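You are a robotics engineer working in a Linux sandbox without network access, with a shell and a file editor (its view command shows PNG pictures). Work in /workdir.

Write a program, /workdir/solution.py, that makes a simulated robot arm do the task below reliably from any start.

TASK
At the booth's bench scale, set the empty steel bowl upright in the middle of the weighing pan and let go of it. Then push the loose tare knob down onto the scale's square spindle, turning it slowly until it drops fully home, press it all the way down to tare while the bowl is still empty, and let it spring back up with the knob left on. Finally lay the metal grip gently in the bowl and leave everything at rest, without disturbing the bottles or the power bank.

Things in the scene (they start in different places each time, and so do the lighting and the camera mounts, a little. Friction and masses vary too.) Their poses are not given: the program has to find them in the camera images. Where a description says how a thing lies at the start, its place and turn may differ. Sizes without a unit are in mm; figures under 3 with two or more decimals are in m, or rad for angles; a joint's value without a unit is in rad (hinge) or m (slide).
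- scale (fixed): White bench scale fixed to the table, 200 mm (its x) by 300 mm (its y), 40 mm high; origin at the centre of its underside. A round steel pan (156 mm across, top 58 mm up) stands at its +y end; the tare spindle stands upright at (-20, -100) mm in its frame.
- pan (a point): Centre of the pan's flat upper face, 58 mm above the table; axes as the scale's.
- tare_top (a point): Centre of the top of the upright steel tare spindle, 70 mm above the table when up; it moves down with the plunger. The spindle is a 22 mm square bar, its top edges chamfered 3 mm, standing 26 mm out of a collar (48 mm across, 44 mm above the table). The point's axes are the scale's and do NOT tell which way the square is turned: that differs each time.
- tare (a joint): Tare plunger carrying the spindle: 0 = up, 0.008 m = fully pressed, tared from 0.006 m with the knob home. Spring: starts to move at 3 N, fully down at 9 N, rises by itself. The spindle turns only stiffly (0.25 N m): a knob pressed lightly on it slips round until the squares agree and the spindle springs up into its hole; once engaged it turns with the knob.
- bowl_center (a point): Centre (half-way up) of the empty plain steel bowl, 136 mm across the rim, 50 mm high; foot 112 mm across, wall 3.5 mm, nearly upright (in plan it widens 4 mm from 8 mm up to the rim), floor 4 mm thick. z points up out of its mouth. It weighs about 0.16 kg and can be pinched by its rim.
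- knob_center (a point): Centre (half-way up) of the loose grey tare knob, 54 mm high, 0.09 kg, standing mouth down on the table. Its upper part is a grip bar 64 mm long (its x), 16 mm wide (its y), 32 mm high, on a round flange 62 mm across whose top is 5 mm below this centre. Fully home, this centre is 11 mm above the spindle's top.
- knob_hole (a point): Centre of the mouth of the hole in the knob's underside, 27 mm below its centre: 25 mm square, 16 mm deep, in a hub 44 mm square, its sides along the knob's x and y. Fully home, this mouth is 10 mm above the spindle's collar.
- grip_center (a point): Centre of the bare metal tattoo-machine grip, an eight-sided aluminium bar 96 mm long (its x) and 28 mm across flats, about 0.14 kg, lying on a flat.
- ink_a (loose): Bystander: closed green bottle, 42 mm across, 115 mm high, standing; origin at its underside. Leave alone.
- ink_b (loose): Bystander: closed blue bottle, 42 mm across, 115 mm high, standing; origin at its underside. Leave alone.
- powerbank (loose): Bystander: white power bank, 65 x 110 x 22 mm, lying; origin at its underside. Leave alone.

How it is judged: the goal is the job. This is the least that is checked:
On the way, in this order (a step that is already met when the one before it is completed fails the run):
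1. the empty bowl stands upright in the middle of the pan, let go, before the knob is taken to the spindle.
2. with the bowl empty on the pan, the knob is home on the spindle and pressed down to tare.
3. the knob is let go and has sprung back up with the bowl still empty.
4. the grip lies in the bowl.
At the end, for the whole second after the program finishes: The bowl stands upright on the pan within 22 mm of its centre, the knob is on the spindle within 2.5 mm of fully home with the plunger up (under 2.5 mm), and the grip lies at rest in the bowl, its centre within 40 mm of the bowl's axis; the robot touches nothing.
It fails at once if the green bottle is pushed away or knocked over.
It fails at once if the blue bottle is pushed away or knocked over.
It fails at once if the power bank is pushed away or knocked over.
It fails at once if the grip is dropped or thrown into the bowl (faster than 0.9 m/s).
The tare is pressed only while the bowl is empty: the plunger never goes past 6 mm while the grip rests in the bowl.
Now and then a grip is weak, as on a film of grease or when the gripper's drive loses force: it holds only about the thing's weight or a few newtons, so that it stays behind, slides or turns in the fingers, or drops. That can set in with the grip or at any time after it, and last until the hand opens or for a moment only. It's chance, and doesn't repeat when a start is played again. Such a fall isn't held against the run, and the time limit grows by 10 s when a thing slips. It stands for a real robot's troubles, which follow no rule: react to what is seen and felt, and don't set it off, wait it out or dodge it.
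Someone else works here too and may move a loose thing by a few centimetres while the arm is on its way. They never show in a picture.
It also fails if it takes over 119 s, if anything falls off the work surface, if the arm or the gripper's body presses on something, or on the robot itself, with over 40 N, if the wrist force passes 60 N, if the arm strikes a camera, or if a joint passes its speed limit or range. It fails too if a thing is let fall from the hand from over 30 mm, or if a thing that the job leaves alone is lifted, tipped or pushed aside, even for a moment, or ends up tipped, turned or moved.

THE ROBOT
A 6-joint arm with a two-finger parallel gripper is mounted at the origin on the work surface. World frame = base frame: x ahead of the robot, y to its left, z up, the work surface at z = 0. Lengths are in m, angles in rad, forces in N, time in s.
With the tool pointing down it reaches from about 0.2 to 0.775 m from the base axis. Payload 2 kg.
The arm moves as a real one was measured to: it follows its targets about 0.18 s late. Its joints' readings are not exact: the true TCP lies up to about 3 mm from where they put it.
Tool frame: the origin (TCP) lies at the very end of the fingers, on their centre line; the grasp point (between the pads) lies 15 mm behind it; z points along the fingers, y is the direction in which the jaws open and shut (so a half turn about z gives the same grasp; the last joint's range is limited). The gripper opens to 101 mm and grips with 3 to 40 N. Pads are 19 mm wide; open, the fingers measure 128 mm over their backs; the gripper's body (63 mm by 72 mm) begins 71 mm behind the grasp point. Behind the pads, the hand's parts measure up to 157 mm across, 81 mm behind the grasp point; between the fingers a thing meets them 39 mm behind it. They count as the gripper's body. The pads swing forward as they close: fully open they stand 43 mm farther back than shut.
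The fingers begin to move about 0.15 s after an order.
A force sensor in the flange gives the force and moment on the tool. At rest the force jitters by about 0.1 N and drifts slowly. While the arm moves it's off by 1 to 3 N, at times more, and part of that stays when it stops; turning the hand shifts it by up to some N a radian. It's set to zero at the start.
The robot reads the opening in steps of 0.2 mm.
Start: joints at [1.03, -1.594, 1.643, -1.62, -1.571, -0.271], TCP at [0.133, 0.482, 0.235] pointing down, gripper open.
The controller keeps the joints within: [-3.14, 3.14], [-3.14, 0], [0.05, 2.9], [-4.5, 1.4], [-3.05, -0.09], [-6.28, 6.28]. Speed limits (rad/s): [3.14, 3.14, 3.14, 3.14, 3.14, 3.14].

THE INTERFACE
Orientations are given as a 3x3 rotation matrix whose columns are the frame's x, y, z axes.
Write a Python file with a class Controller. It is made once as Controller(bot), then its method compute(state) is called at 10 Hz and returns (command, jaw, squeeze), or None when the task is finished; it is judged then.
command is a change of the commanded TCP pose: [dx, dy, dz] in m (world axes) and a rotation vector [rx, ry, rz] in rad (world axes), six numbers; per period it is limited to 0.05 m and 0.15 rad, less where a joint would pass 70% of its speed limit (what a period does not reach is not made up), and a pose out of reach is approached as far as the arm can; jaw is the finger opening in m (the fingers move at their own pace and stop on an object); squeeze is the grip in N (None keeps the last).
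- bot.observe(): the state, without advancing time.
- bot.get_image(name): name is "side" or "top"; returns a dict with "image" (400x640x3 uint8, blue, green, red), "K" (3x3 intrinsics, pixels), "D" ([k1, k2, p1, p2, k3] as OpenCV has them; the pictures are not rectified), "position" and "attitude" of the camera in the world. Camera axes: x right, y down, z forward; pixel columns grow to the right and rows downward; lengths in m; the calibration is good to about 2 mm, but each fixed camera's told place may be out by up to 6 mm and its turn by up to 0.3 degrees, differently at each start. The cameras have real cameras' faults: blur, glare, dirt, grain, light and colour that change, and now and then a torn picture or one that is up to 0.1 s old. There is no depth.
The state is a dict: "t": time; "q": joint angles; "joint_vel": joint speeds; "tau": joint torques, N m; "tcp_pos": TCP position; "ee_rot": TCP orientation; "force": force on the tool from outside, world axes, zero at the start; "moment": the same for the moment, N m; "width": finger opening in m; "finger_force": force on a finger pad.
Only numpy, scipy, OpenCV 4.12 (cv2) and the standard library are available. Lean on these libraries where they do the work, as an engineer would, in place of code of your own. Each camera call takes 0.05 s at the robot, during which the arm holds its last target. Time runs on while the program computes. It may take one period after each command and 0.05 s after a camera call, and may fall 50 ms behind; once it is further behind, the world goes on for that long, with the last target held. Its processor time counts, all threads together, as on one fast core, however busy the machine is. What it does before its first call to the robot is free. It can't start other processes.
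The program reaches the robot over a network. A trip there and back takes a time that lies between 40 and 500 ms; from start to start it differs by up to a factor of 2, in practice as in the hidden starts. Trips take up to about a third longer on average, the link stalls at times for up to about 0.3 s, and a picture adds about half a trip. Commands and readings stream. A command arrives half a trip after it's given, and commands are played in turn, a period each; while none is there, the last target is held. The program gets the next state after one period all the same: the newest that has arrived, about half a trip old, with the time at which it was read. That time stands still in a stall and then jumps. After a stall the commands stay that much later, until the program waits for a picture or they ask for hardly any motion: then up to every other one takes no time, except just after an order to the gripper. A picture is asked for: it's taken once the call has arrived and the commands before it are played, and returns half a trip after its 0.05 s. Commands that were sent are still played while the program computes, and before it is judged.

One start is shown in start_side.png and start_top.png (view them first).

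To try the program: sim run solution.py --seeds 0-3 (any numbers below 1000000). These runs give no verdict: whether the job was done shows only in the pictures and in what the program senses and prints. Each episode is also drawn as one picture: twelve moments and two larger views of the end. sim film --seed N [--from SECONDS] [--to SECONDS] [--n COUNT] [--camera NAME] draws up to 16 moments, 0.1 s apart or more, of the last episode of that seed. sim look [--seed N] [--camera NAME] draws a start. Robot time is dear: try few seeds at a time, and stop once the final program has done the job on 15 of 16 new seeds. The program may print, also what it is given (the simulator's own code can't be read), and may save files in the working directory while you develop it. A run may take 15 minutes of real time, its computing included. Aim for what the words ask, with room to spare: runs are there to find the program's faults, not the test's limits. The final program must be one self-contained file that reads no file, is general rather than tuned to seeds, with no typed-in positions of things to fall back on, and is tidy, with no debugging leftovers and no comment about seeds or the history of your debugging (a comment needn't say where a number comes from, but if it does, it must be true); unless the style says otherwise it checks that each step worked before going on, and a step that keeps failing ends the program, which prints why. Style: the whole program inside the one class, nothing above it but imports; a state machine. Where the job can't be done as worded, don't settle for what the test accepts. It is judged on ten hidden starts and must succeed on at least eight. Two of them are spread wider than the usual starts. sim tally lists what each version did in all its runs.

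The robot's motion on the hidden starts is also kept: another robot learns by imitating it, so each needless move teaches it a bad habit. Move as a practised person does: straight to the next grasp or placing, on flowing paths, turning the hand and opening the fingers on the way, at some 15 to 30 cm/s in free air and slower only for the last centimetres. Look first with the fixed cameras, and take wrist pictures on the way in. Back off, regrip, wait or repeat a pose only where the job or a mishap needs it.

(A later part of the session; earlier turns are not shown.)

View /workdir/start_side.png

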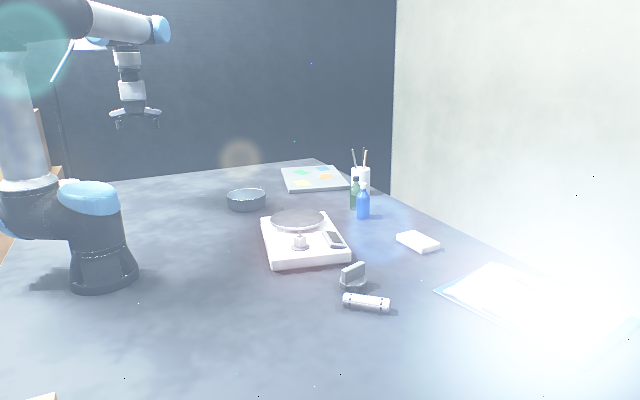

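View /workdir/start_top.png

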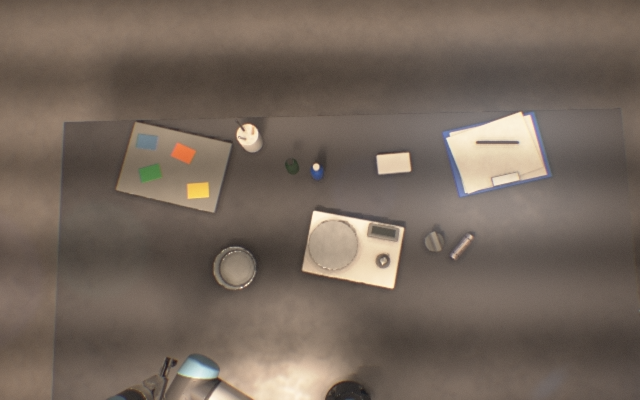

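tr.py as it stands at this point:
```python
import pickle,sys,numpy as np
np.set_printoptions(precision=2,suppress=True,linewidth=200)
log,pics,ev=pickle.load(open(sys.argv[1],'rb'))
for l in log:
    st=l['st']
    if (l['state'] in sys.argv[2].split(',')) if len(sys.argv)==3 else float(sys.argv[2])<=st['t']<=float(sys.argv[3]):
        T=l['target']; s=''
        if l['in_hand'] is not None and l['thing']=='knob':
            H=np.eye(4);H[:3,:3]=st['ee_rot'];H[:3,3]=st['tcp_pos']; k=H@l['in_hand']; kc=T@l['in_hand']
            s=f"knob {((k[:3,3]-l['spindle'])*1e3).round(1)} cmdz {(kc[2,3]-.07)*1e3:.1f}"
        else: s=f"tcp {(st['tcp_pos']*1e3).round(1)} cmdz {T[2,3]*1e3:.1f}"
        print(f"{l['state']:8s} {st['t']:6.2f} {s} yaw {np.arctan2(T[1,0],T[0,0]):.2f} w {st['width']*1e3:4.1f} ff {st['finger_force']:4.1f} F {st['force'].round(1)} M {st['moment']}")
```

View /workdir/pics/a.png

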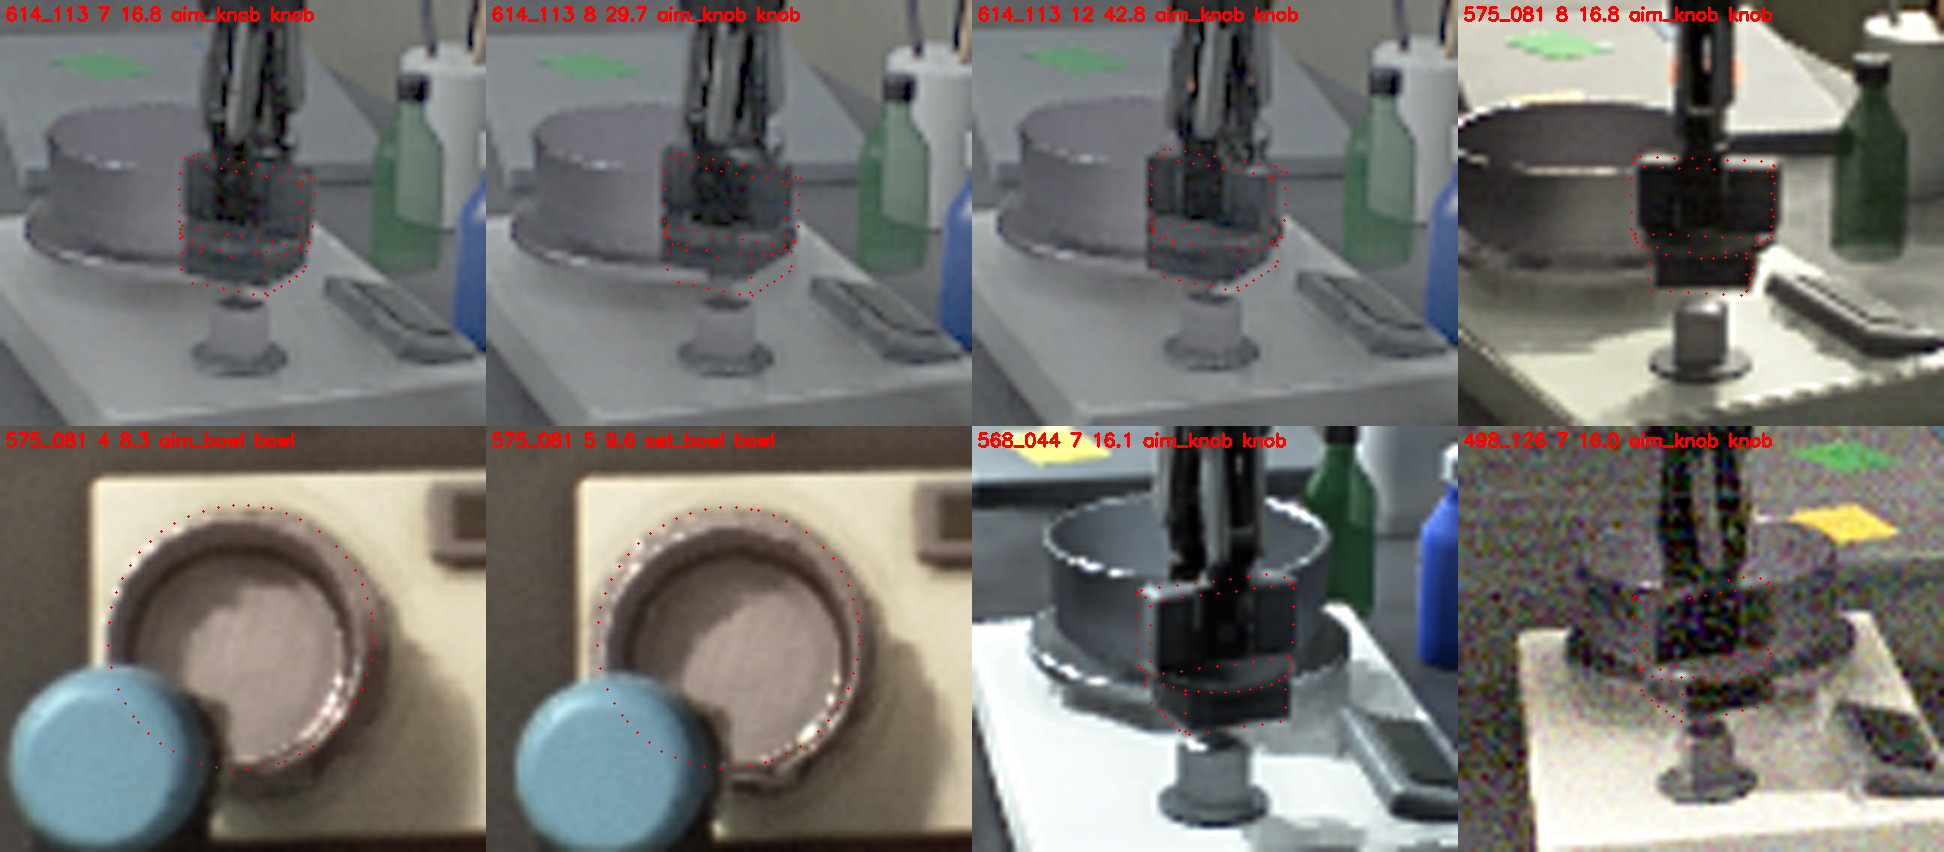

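```bash
cd /workdir; python3 tr.py data/r219403_614_113.pkl 13 15 | cut -c1-140; python3 tr.py data/r219403_614_113.pkl 39 41| cut -c1-140;  python3 tr.py data/r219403_614_113.pkl 44.5 48| cut -c1-140; python3 tr.py data/r219357_575_081.pkl 21.9 27.2 | awk 'NR%2' | cut -c1-140; for f in data/r219357_575_081.pkl data/r219351_568_044.pkl data/r219356_498_126.pkl data/r219019_605_031.pkl data/r219025_515_093.pkl; do python3 tr.py $f aim_knob | sed -n 3p;  python3 tr.py $f tare | grep knob | tail -2; done
```

```text
grasp     13.11 tcp [ 493.5 -297.8   43.3] cmdz 26.0 yaw 1.19 w 41.9 ff  0.0 F [-0.1 -0.5  0.4] M [-0.03 -0.02 -0.01]
grasp     13.21 tcp [ 493.5 -297.8   37.5] cmdz 26.0 yaw 1.19 w 41.9 ff  0.0 F [0.7 0.1 0. ] M [-0.02 -0.02  0.02]
grasp     13.30 tcp [ 493.5 -297.8   33.4] cmdz 26.0 yaw 1.19 w 41.9 ff  0.0 F [-0.1 -0.8 -0.2] M [-0.05 -0.   -0.01]
aim_knob  13.38 knob [ -95.6 -312.   -65.6] cmdz -66.6 yaw 1.19 w 41.9 ff  0.0 F [-0.1 -0.4 -0. ] M [-0.03 -0.02 -0.  ]
aim_knob  13.96 knob [ -95.5 -312.2  -69.7] cmdz -56.6 yaw 1.19 w 15.3 ff 25.5 F [ 0.  -0.6  1.9] M [-0.07 -0.08 -0.04]
aim_knob  14.04 knob [ -95.5 -312.2  -69.8] cmdz -39.8 yaw 1.19 w 15.5 ff 18.4 F [-0.  -1.1  2.3] M [-0.14 -0.09 -0.04]
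aim_knob  14.17 knob [ -95.5 -312.2  -69.8] cmdz -16.4 yaw 1.19 w 15.5 ff 17.3 F [-0.2 -1.1  2.6] M [-0.13 -0.09 -0.03]
aim_knob  14.27 knob [ -95.7 -312.   -69.3] cmdz 5.5 yaw 1.21 w 15.5 ff 17.0 F [-0.2 -0.8 -1.1] M [-0.04 -0.02 -0.01]
aim_knob  14.37 knob [ -95.8 -311.9  -65.8] cmdz 19.1 yaw 1.24 w 15.5 ff 17.0 F [ 0.4 -0.5 -0.8] M [-0.01 -0.01  0.02]
aim_knob  14.47 knob [ -95.8 -311.9  -57.1] cmdz 25.6 yaw 1.30 w 15.5 ff 17.0 F [-0.2 -0.2 -1.9] M [-0.01 -0.01 -0.  ]
aim_knob  14.56 knob [ -95.6 -311.9  -43.6] cmdz 26.0 yaw 1.37 w 15.5 ff 17.0 F [-0.2 -0.4 -0.9] M [-0.01 -0.02 -0.01]
aim_knob  14.59 knob [ -95.5 -311.9  -37.6] cmdz 26.0 yaw 1.44 w 15.5 ff 17.0 F [ 0.2  0.2 -0.7] M [-0.04  0.01 -0.02]
aim_knob  14.59 knob [ -95.5 -311.9  -37.6] cmdz 26.0 yaw 1.51 w 15.5 ff 17.0 F [ 0.2  0.2 -0.7] M [-0.04  0.01 -0.02]
aim_knob  14.87 knob [ -90.9 -298.6   11.2] cmdz 26.0 yaw 1.58 w 15.5 ff 17.0 F [-1.  -0.9  0.1] M [-0.13  0.02 -0.01]
aim_knob  14.97 knob [ -87.6 -287.3   20.6] cmdz 26.0 yaw 1.65 w 15.5 ff 17.0 F [-0.6  0.7  0.1] M [ 0.11 -0.05 -0.  ]
grasp     39.04 tcp [ 492.8 -296.5   49.1] cmdz 26.0 yaw 1.19 w 41.9 ff  0.0 F [-0.3  0.9 -0.4] M [0. 0. 0.]
grasp     39.15 tcp [ 492.8 -296.5   41.7] cmdz 26.0 yaw 1.19 w 41.9 ff  0.0 F [-0.4  0.3  0.8] M [-0.03 -0.01 -0.03]
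grasp     39.26 tcp [ 492.8 -296.5   35.9] cmdz 26.0 yaw 1.19 w 41.9 ff  0.0 F [-0.8  0.5  0.8] M [-0.03 -0.01 -0.01]
grasp     39.33 tcp [ 492.8 -296.5   32.7] cmdz 26.0 yaw 1.19 w 41.9 ff  0.0 F [-0.1 -0.1  0.5] M [-0.03 -0.   -0.01]
aim_knob  39.45 knob [ -96.6 -311.7  -67. ] cmdz -66.6 yaw 1.19 w 41.9 ff  0.0 F [-1.   0.1  0.5] M [-0.02  0.02 -0.03]
aim_knob  40.00 knob [ -96.5 -311.9  -69.8] cmdz -56.6 yaw 1.19 w 15.3 ff 25.7 F [-1.3 -0.1  3.5] M [ 0.08  0.14 -0.04]
aim_knob  40.10 knob [ -96.5 -311.9  -69.8] cmdz -39.9 yaw 1.19 w 15.3 ff 25.7 F [-1.3  0.1  3.2] M [ 0.09  0.14 -0.02]
aim_knob  40.18 knob [ -96.5 -311.9  -69.8] cmdz -16.4 yaw 1.19 w 15.3 ff 25.7 F [-1.1  0.   3.4] M [ 0.08  0.15 -0.03]
aim_knob  40.28 knob [ -96.7 -311.7  -69.4] cmdz 5.5 yaw 1.20 w 15.3 ff 25.2 F [-0.6 -0.1 -0.5] M [-0.02  0.   -0.02]
aim_knob  40.38 knob [ -96.8 -311.6  -66.7] cmdz 19.1 yaw 1.24 w 15.3 ff 25.2 F [-0.7 -0.2 -2.3] M [-0.01 -0.   -0.01]
aim_knob  40.50 knob [ -96.8 -311.6  -57.4] cmdz 25.6 yaw 1.30 w 15.3 ff 25.2 F [-0.  -0.7 -1.8] M [0.   0.01 0.  ]
aim_knob  40.58 knob [ -96.7 -311.7  -46.2] cmdz 26.0 yaw 1.37 w 15.3 ff 25.2 F [-0.2  0.1 -1.4] M [ 0.02 -0.    0.  ]
aim_knob  40.69 knob [ -96.2 -311.1  -25.8] cmdz 26.0 yaw 1.44 w 15.3 ff 25.2 F [-0.3 -1.8 -0.6] M [-0.06  0.   -0.02]
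aim_knob  40.75 knob [ -95.5 -309.6  -13.8] cmdz 26.0 yaw 1.51 w 15.3 ff 25.2 F [-1.2 -0.5 -1.9] M [-0.1   0.05 -0.02]
aim_knob  40.88 knob [ -92.4 -300.3    8.9] cmdz 26.0 yaw 1.58 w 15.3 ff 25.2 F [ 0.3 -0.8  0.3] M [-0.12  0.02  0.01]
aim_knob  40.98 knob [ -88.7 -288.    19.1] cmdz 26.0 yaw 1.65 w 15.3 ff 25.2 F [ 0.6 -1.2  0.5] M [-0.12  0.01 -0.01]
seat      44.55 knob [ 0.5  1.2 -8.3] cmdz -11.7 yaw 1.99 w 15.3 ff 25.9 F [-2.5  4.6  4.1] M [1.52 0.17 0.22]
seat      44.63 knob [ 0.5  1.2 -9.2] cmdz -11.3 yaw 2.01 w 15.3 ff 26.0 F [-2.6  3.9  5.3] M [1.29 0.3  0.22]
seat      44.73 knob [ 0.6  1.3 -9.9] cmdz -11.0 yaw 2.02 w 15.3 ff 26.1 F [-2.6  3.   5.4] M [1.   0.41 0.2 ]
seat      44.85 knob [  0.6   1.5 -10.3] cmdz -11.4 yaw 2.04 w 15.3 ff 26.0 F [-3.   1.8  4.9] M [0.7  0.51 0.19]
seat      44.95 knob [  0.6   1.6 -10.8] cmdz -12.0 yaw 2.05 w 15.3 ff 26.0 F [-3.3  1.1  4.9] M [0.3  0.51 0.21]
seat      45.03 knob [  0.6   1.7 -11.1] cmdz -12.5 yaw 2.07 w 15.3 ff 26.0 F [-2.9 -0.   4.6] M [-0.05  0.5   0.17]
seat      45.14 knob [  0.6   1.9 -11.2] cmdz -13.3 yaw 2.08 w 15.3 ff 25.8 F [-2.7 -0.3  3.6] M [-0.4   0.35  0.13]
seat      45.25 knob [  0.5   2.  -11.1] cmdz -15.1 yaw 2.10 w 15.3 ff 25.3 F [-1.6 -1.3  0.9] M [-0.65  0.05  0.11]
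seat      45.35 knob [  0.5   2.  -11.2] cmdz -16.4 yaw 2.10 w 15.3 ff 25.2 F [-1.3 -1.9 -0. ] M [-0.65 -0.2   0.  ]
seat      45.45 knob [  0.4   2.  -11.5] cmdz -17.0 yaw 2.10 w 15.3 ff 25.2 F [-1.3 -1.  -0.6] M [-0.45 -0.15 -0.01]
seat      45.56 knob [  0.3   2.  -12. ] cmdz -17.6 yaw 2.10 w 15.3 ff 25.2 F [-1.9 -0.6 -0.1] M [-0.29 -0.11 -0.01]
tare      45.64 knob [  0.2   1.9 -12.5] cmdz -19.6 yaw 2.10 w 15.3 ff 25.2 F [-1.7  0.2 -0.4] M [-0.12 -0.02  0.01]
tare      45.75 knob [  0.1   1.8 -13.6] cmdz -21.6 yaw 2.10 w 15.3 ff 25.2 F [-2.4  0.7 -0.4] M [ 0.    0.07 -0.01]
tare      45.83 knob [  0.2   1.7 -14.6] cmdz -22.7 yaw 2.10 w 15.3 ff 25.2 F [-2.3 -0.1 -0.4] M [-0.03  0.05 -0.01]
tare      45.95 knob [  0.4   1.6 -16. ] cmdz -23.2 yaw 2.10 w 15.3 ff 25.5 F [-2.8  0.4  1.5] M [ 0.05  0.21 -0.01]
tare      46.03 knob [  0.5   1.5 -16.6] cmdz -23.7 yaw 2.10 w 15.3 ff 25.5 F [-3.   0.5  2.4] M [ 0.07  0.25 -0.01]
tare      46.16 knob [  0.6   1.5 -17.8] cmdz -24.5 yaw 2.10 w 15.3 ff 25.7 F [-3.7  0.7  3.6] M [ 0.1   0.32 -0.01]
tare      46.23 knob [  0.7   1.5 -19. ] cmdz -24.8 yaw 2.10 w 15.3 ff 25.8 F [-3.4  0.2  3.9] M [ 0.11  0.41 -0.  ]
tare      46.35 knob [  0.7   1.4 -20.8] cmdz -24.9 yaw 2.10 w 15.3 ff 26.1 F [-4.2  0.6  5.6] M [ 0.11  0.54 -0.01]
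tare      46.43 knob [  0.7   1.4 -21.7] cmdz -25.0 yaw 2.10 w 15.3 ff 26.2 F [-4.4  0.2  5.9] M [ 0.13  0.61 -0.02]
tare      46.55 knob [  0.8   1.4 -22.5] cmdz -25.3 yaw 2.10 w 15.3 ff 26.3 F [-3.9  0.5  6.5] M [0.12 0.61 0.  ]
tare      46.66 knob [  0.8   1.4 -23.2] cmdz -25.8 yaw 2.10 w 15.3 ff 26.4 F [-4.4  0.3  7.1] M [ 0.12  0.67 -0.  ]
tare      46.75 knob [  0.8   1.4 -23.7] cmdz -26.4 yaw 2.10 w 15.3 ff 26.4 F [-4.8  0.2  7.3] M [ 0.13  0.7  -0.01]
tare      46.84 knob [  0.9   1.4 -24. ] cmdz -26.4 yaw 2.10 w 15.3 ff 26.8 F [-5.2  0.4  9.9] M [ 0.14  0.97 -0.01]
tare      46.93 knob [  1.    1.4 -24. ] cmdz -26.4 yaw 2.10 w 15.3 ff 26.9 F [-5.3  0.5 10.9] M [ 0.14  0.97 -0.01]
tare      47.06 knob [  1.1   1.4 -24.1] cmdz -25.0 yaw 2.10 w 15.3 ff 27.3 F [-6.   0.  13.2] M [ 0.16  1.17 -0.01]
tare      47.16 knob [  1.2   1.3 -24.2] cmdz -22.4 yaw 2.10 w 15.3 ff 27.9 F [-6.8  0.3 16.8] M [ 0.2   1.47 -0.01]
tare      47.23 knob [  1.3   1.3 -24.3] cmdz -19.6 yaw 2.10 w 15.3 ff 28.3 F [-7.2  0.5 20.2] M [ 0.23  1.73 -0.01]
tare      47.33 knob [  1.5   1.3 -24.4] cmdz -17.0 yaw 2.10 w 15.3 ff 28.8 F [-7.9  0.2 23.1] M [ 0.26  1.98 -0.02]
tare      47.45 knob [  1.6   1.2 -24.4] cmdz -15.6 yaw 2.10 w 15.3 ff 28.9 F [-7.9  0.6 24.4] M [ 0.27  2.12 -0.01]
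tare      47.56 knob [  1.4   1.3 -24.2] cmdz -15.6 yaw 2.10 w 15.3 ff 27.8 F [-5.9  0.7 16.2] M [ 0.21  1.29 -0.03]
tare      47.65 tcp [591.4  14.5  72.4] cmdz 80.4 yaw 2.10 w 15.3 ff 26.3 F [-1.8 -0.3  7.1] M [ 0.05 -0.18 -0.03]
tare      47.72 tcp [591.4  14.5  73.5] cmdz 80.4 yaw 2.10 w 15.3 ff 26.2 F [-1.1 -0.2  6.1] M [ 0.06 -0.24 -0.01]
reach     47.83 tcp [591.4  14.5  76. ] cmdz 83.7 yaw 2.10 w 15.3 ff 26.0 F [-0.5  0.7  3.8] M [ 0.06 -0.34  0.  ]
reach     47.93 tcp [591.3  14.5  78.4] cmdz 93.3 yaw 2.10 w 15.3 ff 25.8 F [-1.3 -0.4  2.8] M [-0.03 -0.24 -0.04]
reach     47.93 tcp [591.3  14.5  78.4] cmdz 109.1 yaw 2.10 w 15.3 ff 25.8 F [-1.3 -0.4  2.8] M [-0.03 -0.24 -0.04]
reach     47.93 tcp [591.3  14.5  78.4] cmdz 124.2 yaw 2.11 w 15.3 ff 25.8 F [-1.3 -0.4  2.8] M [-0.03 -0.24 -0.04]
tare      21.96 knob [  3.4   1.5 -14.2] cmdz -21.7 yaw 0.93 w 15.0 ff 34.7 F [-0.7 -0.4  2. ] M [ 0.03  0.21 -0.01]
tare      22.17 knob [  3.5   1.5 -16.2] cmdz -23.3 yaw 0.93 w 15.0 ff 34.9 F [-0.8 -0.6  3. ] M [0.04 0.33 0.  ]
tare      22.37 knob [  3.6   1.5 -18.5] cmdz -23.5 yaw 0.93 w 15.0 ff 35.3 F [-1.1  0.2  5.4] M [0.09 0.46 0.  ]
tare      22.56 knob [  3.6   1.4 -21.3] cmdz -23.5 yaw 0.93 w 15.0 ff 36.5 F [-2.6  0.4 13.5] M [ 0.26  0.98 -0.  ]
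tare      22.75 knob [  4.1   1.3 -21.6] cmdz -23.5 yaw 0.93 w 15.0 ff 37.9 F [-6.5  1.3 24.1] M [ 0.54  2.38 -0.01]
tare      22.97 knob [  4.3   1.3 -21.6] cmdz -23.5 yaw 0.93 w 15.0 ff 38.2 F [-6.7  1.2 25.9] M [ 0.56  2.51 -0.01]
tare      23.17 knob [  4.3   1.3 -21.6] cmdz -23.5 yaw 0.93 w 15.0 ff 38.2 F [-6.8  1.6 25.9] M [ 0.57  2.54 -0.03]
tare      23.37 knob [  4.3   1.3 -21.6] cmdz -23.5 yaw 0.93 w 15.0 ff 38.2 F [-6.8  1.4 26.4] M [ 0.57  2.55 -0.02]
tare      23.55 knob [  4.3   1.3 -21.6] cmdz -23.5 yaw 0.93 w 15.0 ff 38.2 F [-6.4  1.6 26.2] M [ 0.58  2.55 -0.03]
tare      23.77 knob [  4.3   1.3 -21.6] cmdz -23.5 yaw 0.93 w 15.0 ff 38.2 F [-7.2  1.2 26. ] M [ 0.56  2.55 -0.03]
tare      23.97 knob [  4.3   1.3 -21.6] cmdz -23.5 yaw 0.93 w 15.0 ff 38.2 F [-6.6  1.4 26.2] M [ 0.56  2.55 -0.02]
tare      24.16 knob [  4.3   1.3 -21.6] cmdz -23.5 yaw 0.93 w 15.0 ff 38.2 F [-6.7  1.3 25.9] M [ 0.59  2.55 -0.04]
tare      24.37 knob [  4.3   1.3 -21.6] cmdz -23.5 yaw 0.93 w 15.0 ff 38.2 F [-7.   1.6 26.2] M [ 0.56  2.55 -0.02]
tare      24.56 knob [  4.3   1.3 -21.6] cmdz -23.5 yaw 0.93 w 15.0 ff 38.2 F [-6.7  1.6 26.2] M [ 0.57  2.56 -0.01]
tare      24.76 knob [  4.3   1.3 -21.6] cmdz -23.5 yaw 0.93 w 15.0 ff 38.2 F [-7.   1.3 26.2] M [ 0.57  2.56 -0.02]
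tare      24.96 knob [  4.3   1.3 -21.6] cmdz -23.5 yaw 0.93 w 15.0 ff 38.2 F [-6.9  1.2 26.3] M [ 0.58  2.56 -0.02]
tare      25.16 knob [  4.3   1.3 -21.6] cmdz -23.5 yaw 0.93 w 15.0 ff 38.2 F [-6.9  1.4 26. ] M [ 0.58  2.56 -0.02]
tare      25.34 knob [  4.3   1.3 -21.6] cmdz -23.5 yaw 0.93 w 15.0 ff 38.2 F [-7.   1.7 26. ] M [ 0.56  2.54 -0.02]
tare      25.57 knob [  4.3   1.3 -21.6] cmdz -23.5 yaw 0.93 w 15.0 ff 38.2 F [-6.9  1.6 26. ] M [ 0.58  2.55 -0.01]
tare      25.77 knob [  4.3   1.3 -21.6] cmdz -23.5 yaw 0.93 w 15.0 ff 38.2 F [-6.4  1.5 26.3] M [ 0.56  2.55 -0.03]
tare      25.96 knob [  4.3   1.3 -21.6] cmdz -23.5 yaw 0.93 w 15.0 ff 38.2 F [-7.2  1.1 26. ] M [ 0.59  2.55 -0.03]
tare      26.17 knob [  4.3   1.3 -21.6] cmdz -23.5 yaw 0.93 w 15.0 ff 38.2 F [-6.8  1.6 26.2] M [ 0.57  2.54 -0.04]
tare      26.37 knob [  4.3   1.3 -21.6] cmdz -22.2 yaw 0.93 w 15.0 ff 38.2 F [-6.9  1.5 26. ] M [ 0.56  2.55 -0.01]
tare      26.56 knob [  4.3   1.3 -21.6] cmdz -17.0 yaw 0.93 w 15.0 ff 38.2 F [-7.   1.6 26. ] M [ 0.58  2.54 -0.03]
tare      26.77 knob [  4.2   1.3 -21.5] cmdz -13.1 yaw 0.93 w 15.0 ff 37.9 F [-5.8  1.1 22.7] M [ 0.43  2.18 -0.01]
tare      26.94 tcp [564.4 -15.8  75.6] cmdz 82.9 yaw 0.93 w 15.0 ff 35.5 F [ 0.7 -0.2  6.1] M [-0.05 -0.   -0.  ]
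reach     27.17 tcp [564.4 -15.8  80.5] cmdz 86.2 yaw 0.93 w 15.0 ff 34.9 F [ 1.1 -1.3  2.1] M [-0.11 -0.27  0.  ]
aim_knob  14.68 knob [  65.4 -239.3  -69.7] cmdz -39.4 yaw 2.59 w 15.3 ff 26.7 F [-1.7 -0.   1.9] M [0.03 0.14 0.01]
tare      26.77 knob [  4.2   1.3 -21.5] cmdz -13.1 yaw 0.93 w 15.0 ff 37.9 F [-5.8  1.1 22.7] M [ 0.43  2.18 -0.01]
tare      26.87 knob [  4.    1.4 -21.2] cmdz -13.1 yaw 0.93 w 15.0 ff 35.8 F [-1.3 -0.2  8.6] M [ 0.05  0.57 -0.02]
aim_knob  14.38 knob [   0.3 -183.8  -69.7] cmdz -41.0 yaw -0.04 w 15.3 ff 26.4 F [ 2.9 -3.4  3.3] M [-0.05 -0.03 -0.04]
tare      22.02 knob [  4.    3.7 -24.3] cmdz -15.7 yaw -1.48 w 15.3 ff 28.4 F [-6.  -4.4 17.2] M [ 1.01  2.04 -0.07]
tare      22.12 knob [  3.8   3.8 -23.9] cmdz -15.7 yaw -1.48 w 15.3 ff 27.1 F [-2.1 -6.7  7.1] M [ 0.33  0.71 -0.04]
aim_knob  13.47 knob [   1.7 -293.6  -69.7] cmdz -40.2 yaw 1.19 w 15.3 ff 25.5 F [-0.3  1.3  5.5] M [0.13 0.12 0.01]
tare      22.57 knob [  2.5   2.  -24.2] cmdz -15.6 yaw -1.70 w 15.3 ff 26.7 F [ 0.   4.  14.8] M [ 0.24  1.31 -0.07]
tare      22.67 knob [  2.3   2.1 -23.3] cmdz -15.6 yaw -1.70 w 15.3 ff 25.6 F [3.3 3.6 6.9] M [ 0.08  0.16 -0.07]
aim_knob  12.99 knob [-210.8 -317.7  -69.7] cmdz -39.2 yaw 1.53 w 15.3 ff 26.3 F [-1.1 -0.3  4.3] M [0.11 0.15 0.02]
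tare      21.23 knob [  3.9   2.8 -23.8] cmdz -15.4 yaw 0.78 w 15.3 ff 26.9 F [ 1.1 -0.8  7.8] M [0.   0.19 0.02]
tare      21.32 knob [  3.8   2.9 -22.5] cmdz -15.4 yaw 0.78 w 15.3 ff 26.7 F [ 2.4 -0.4  6.6] M [-0.04 -0.13  0.02]
aim_knob  18.36 knob [  74.9 -348.4  -69.7] cmdz -40.2 yaw 1.16 w 15.3 ff 25.9 F [-0.5 -0.5  3.3] M [ 0.04  0.05 -0.  ]
tare      24.36 knob [  1.5   0.6 -24.3] cmdz -16.0 yaw -0.17 w 15.3 ff 26.5 F [-3.8 -0.7  7.9] M [ 0.07  0.82 -0.  ]
tare      24.46 knob [  1.4   0.6 -22.9] cmdz -16.0 yaw -0.17 w 15.3 ff 26.4 F [-2.5 -0.9  6.7] M [0.03 0.47 0.01]
```

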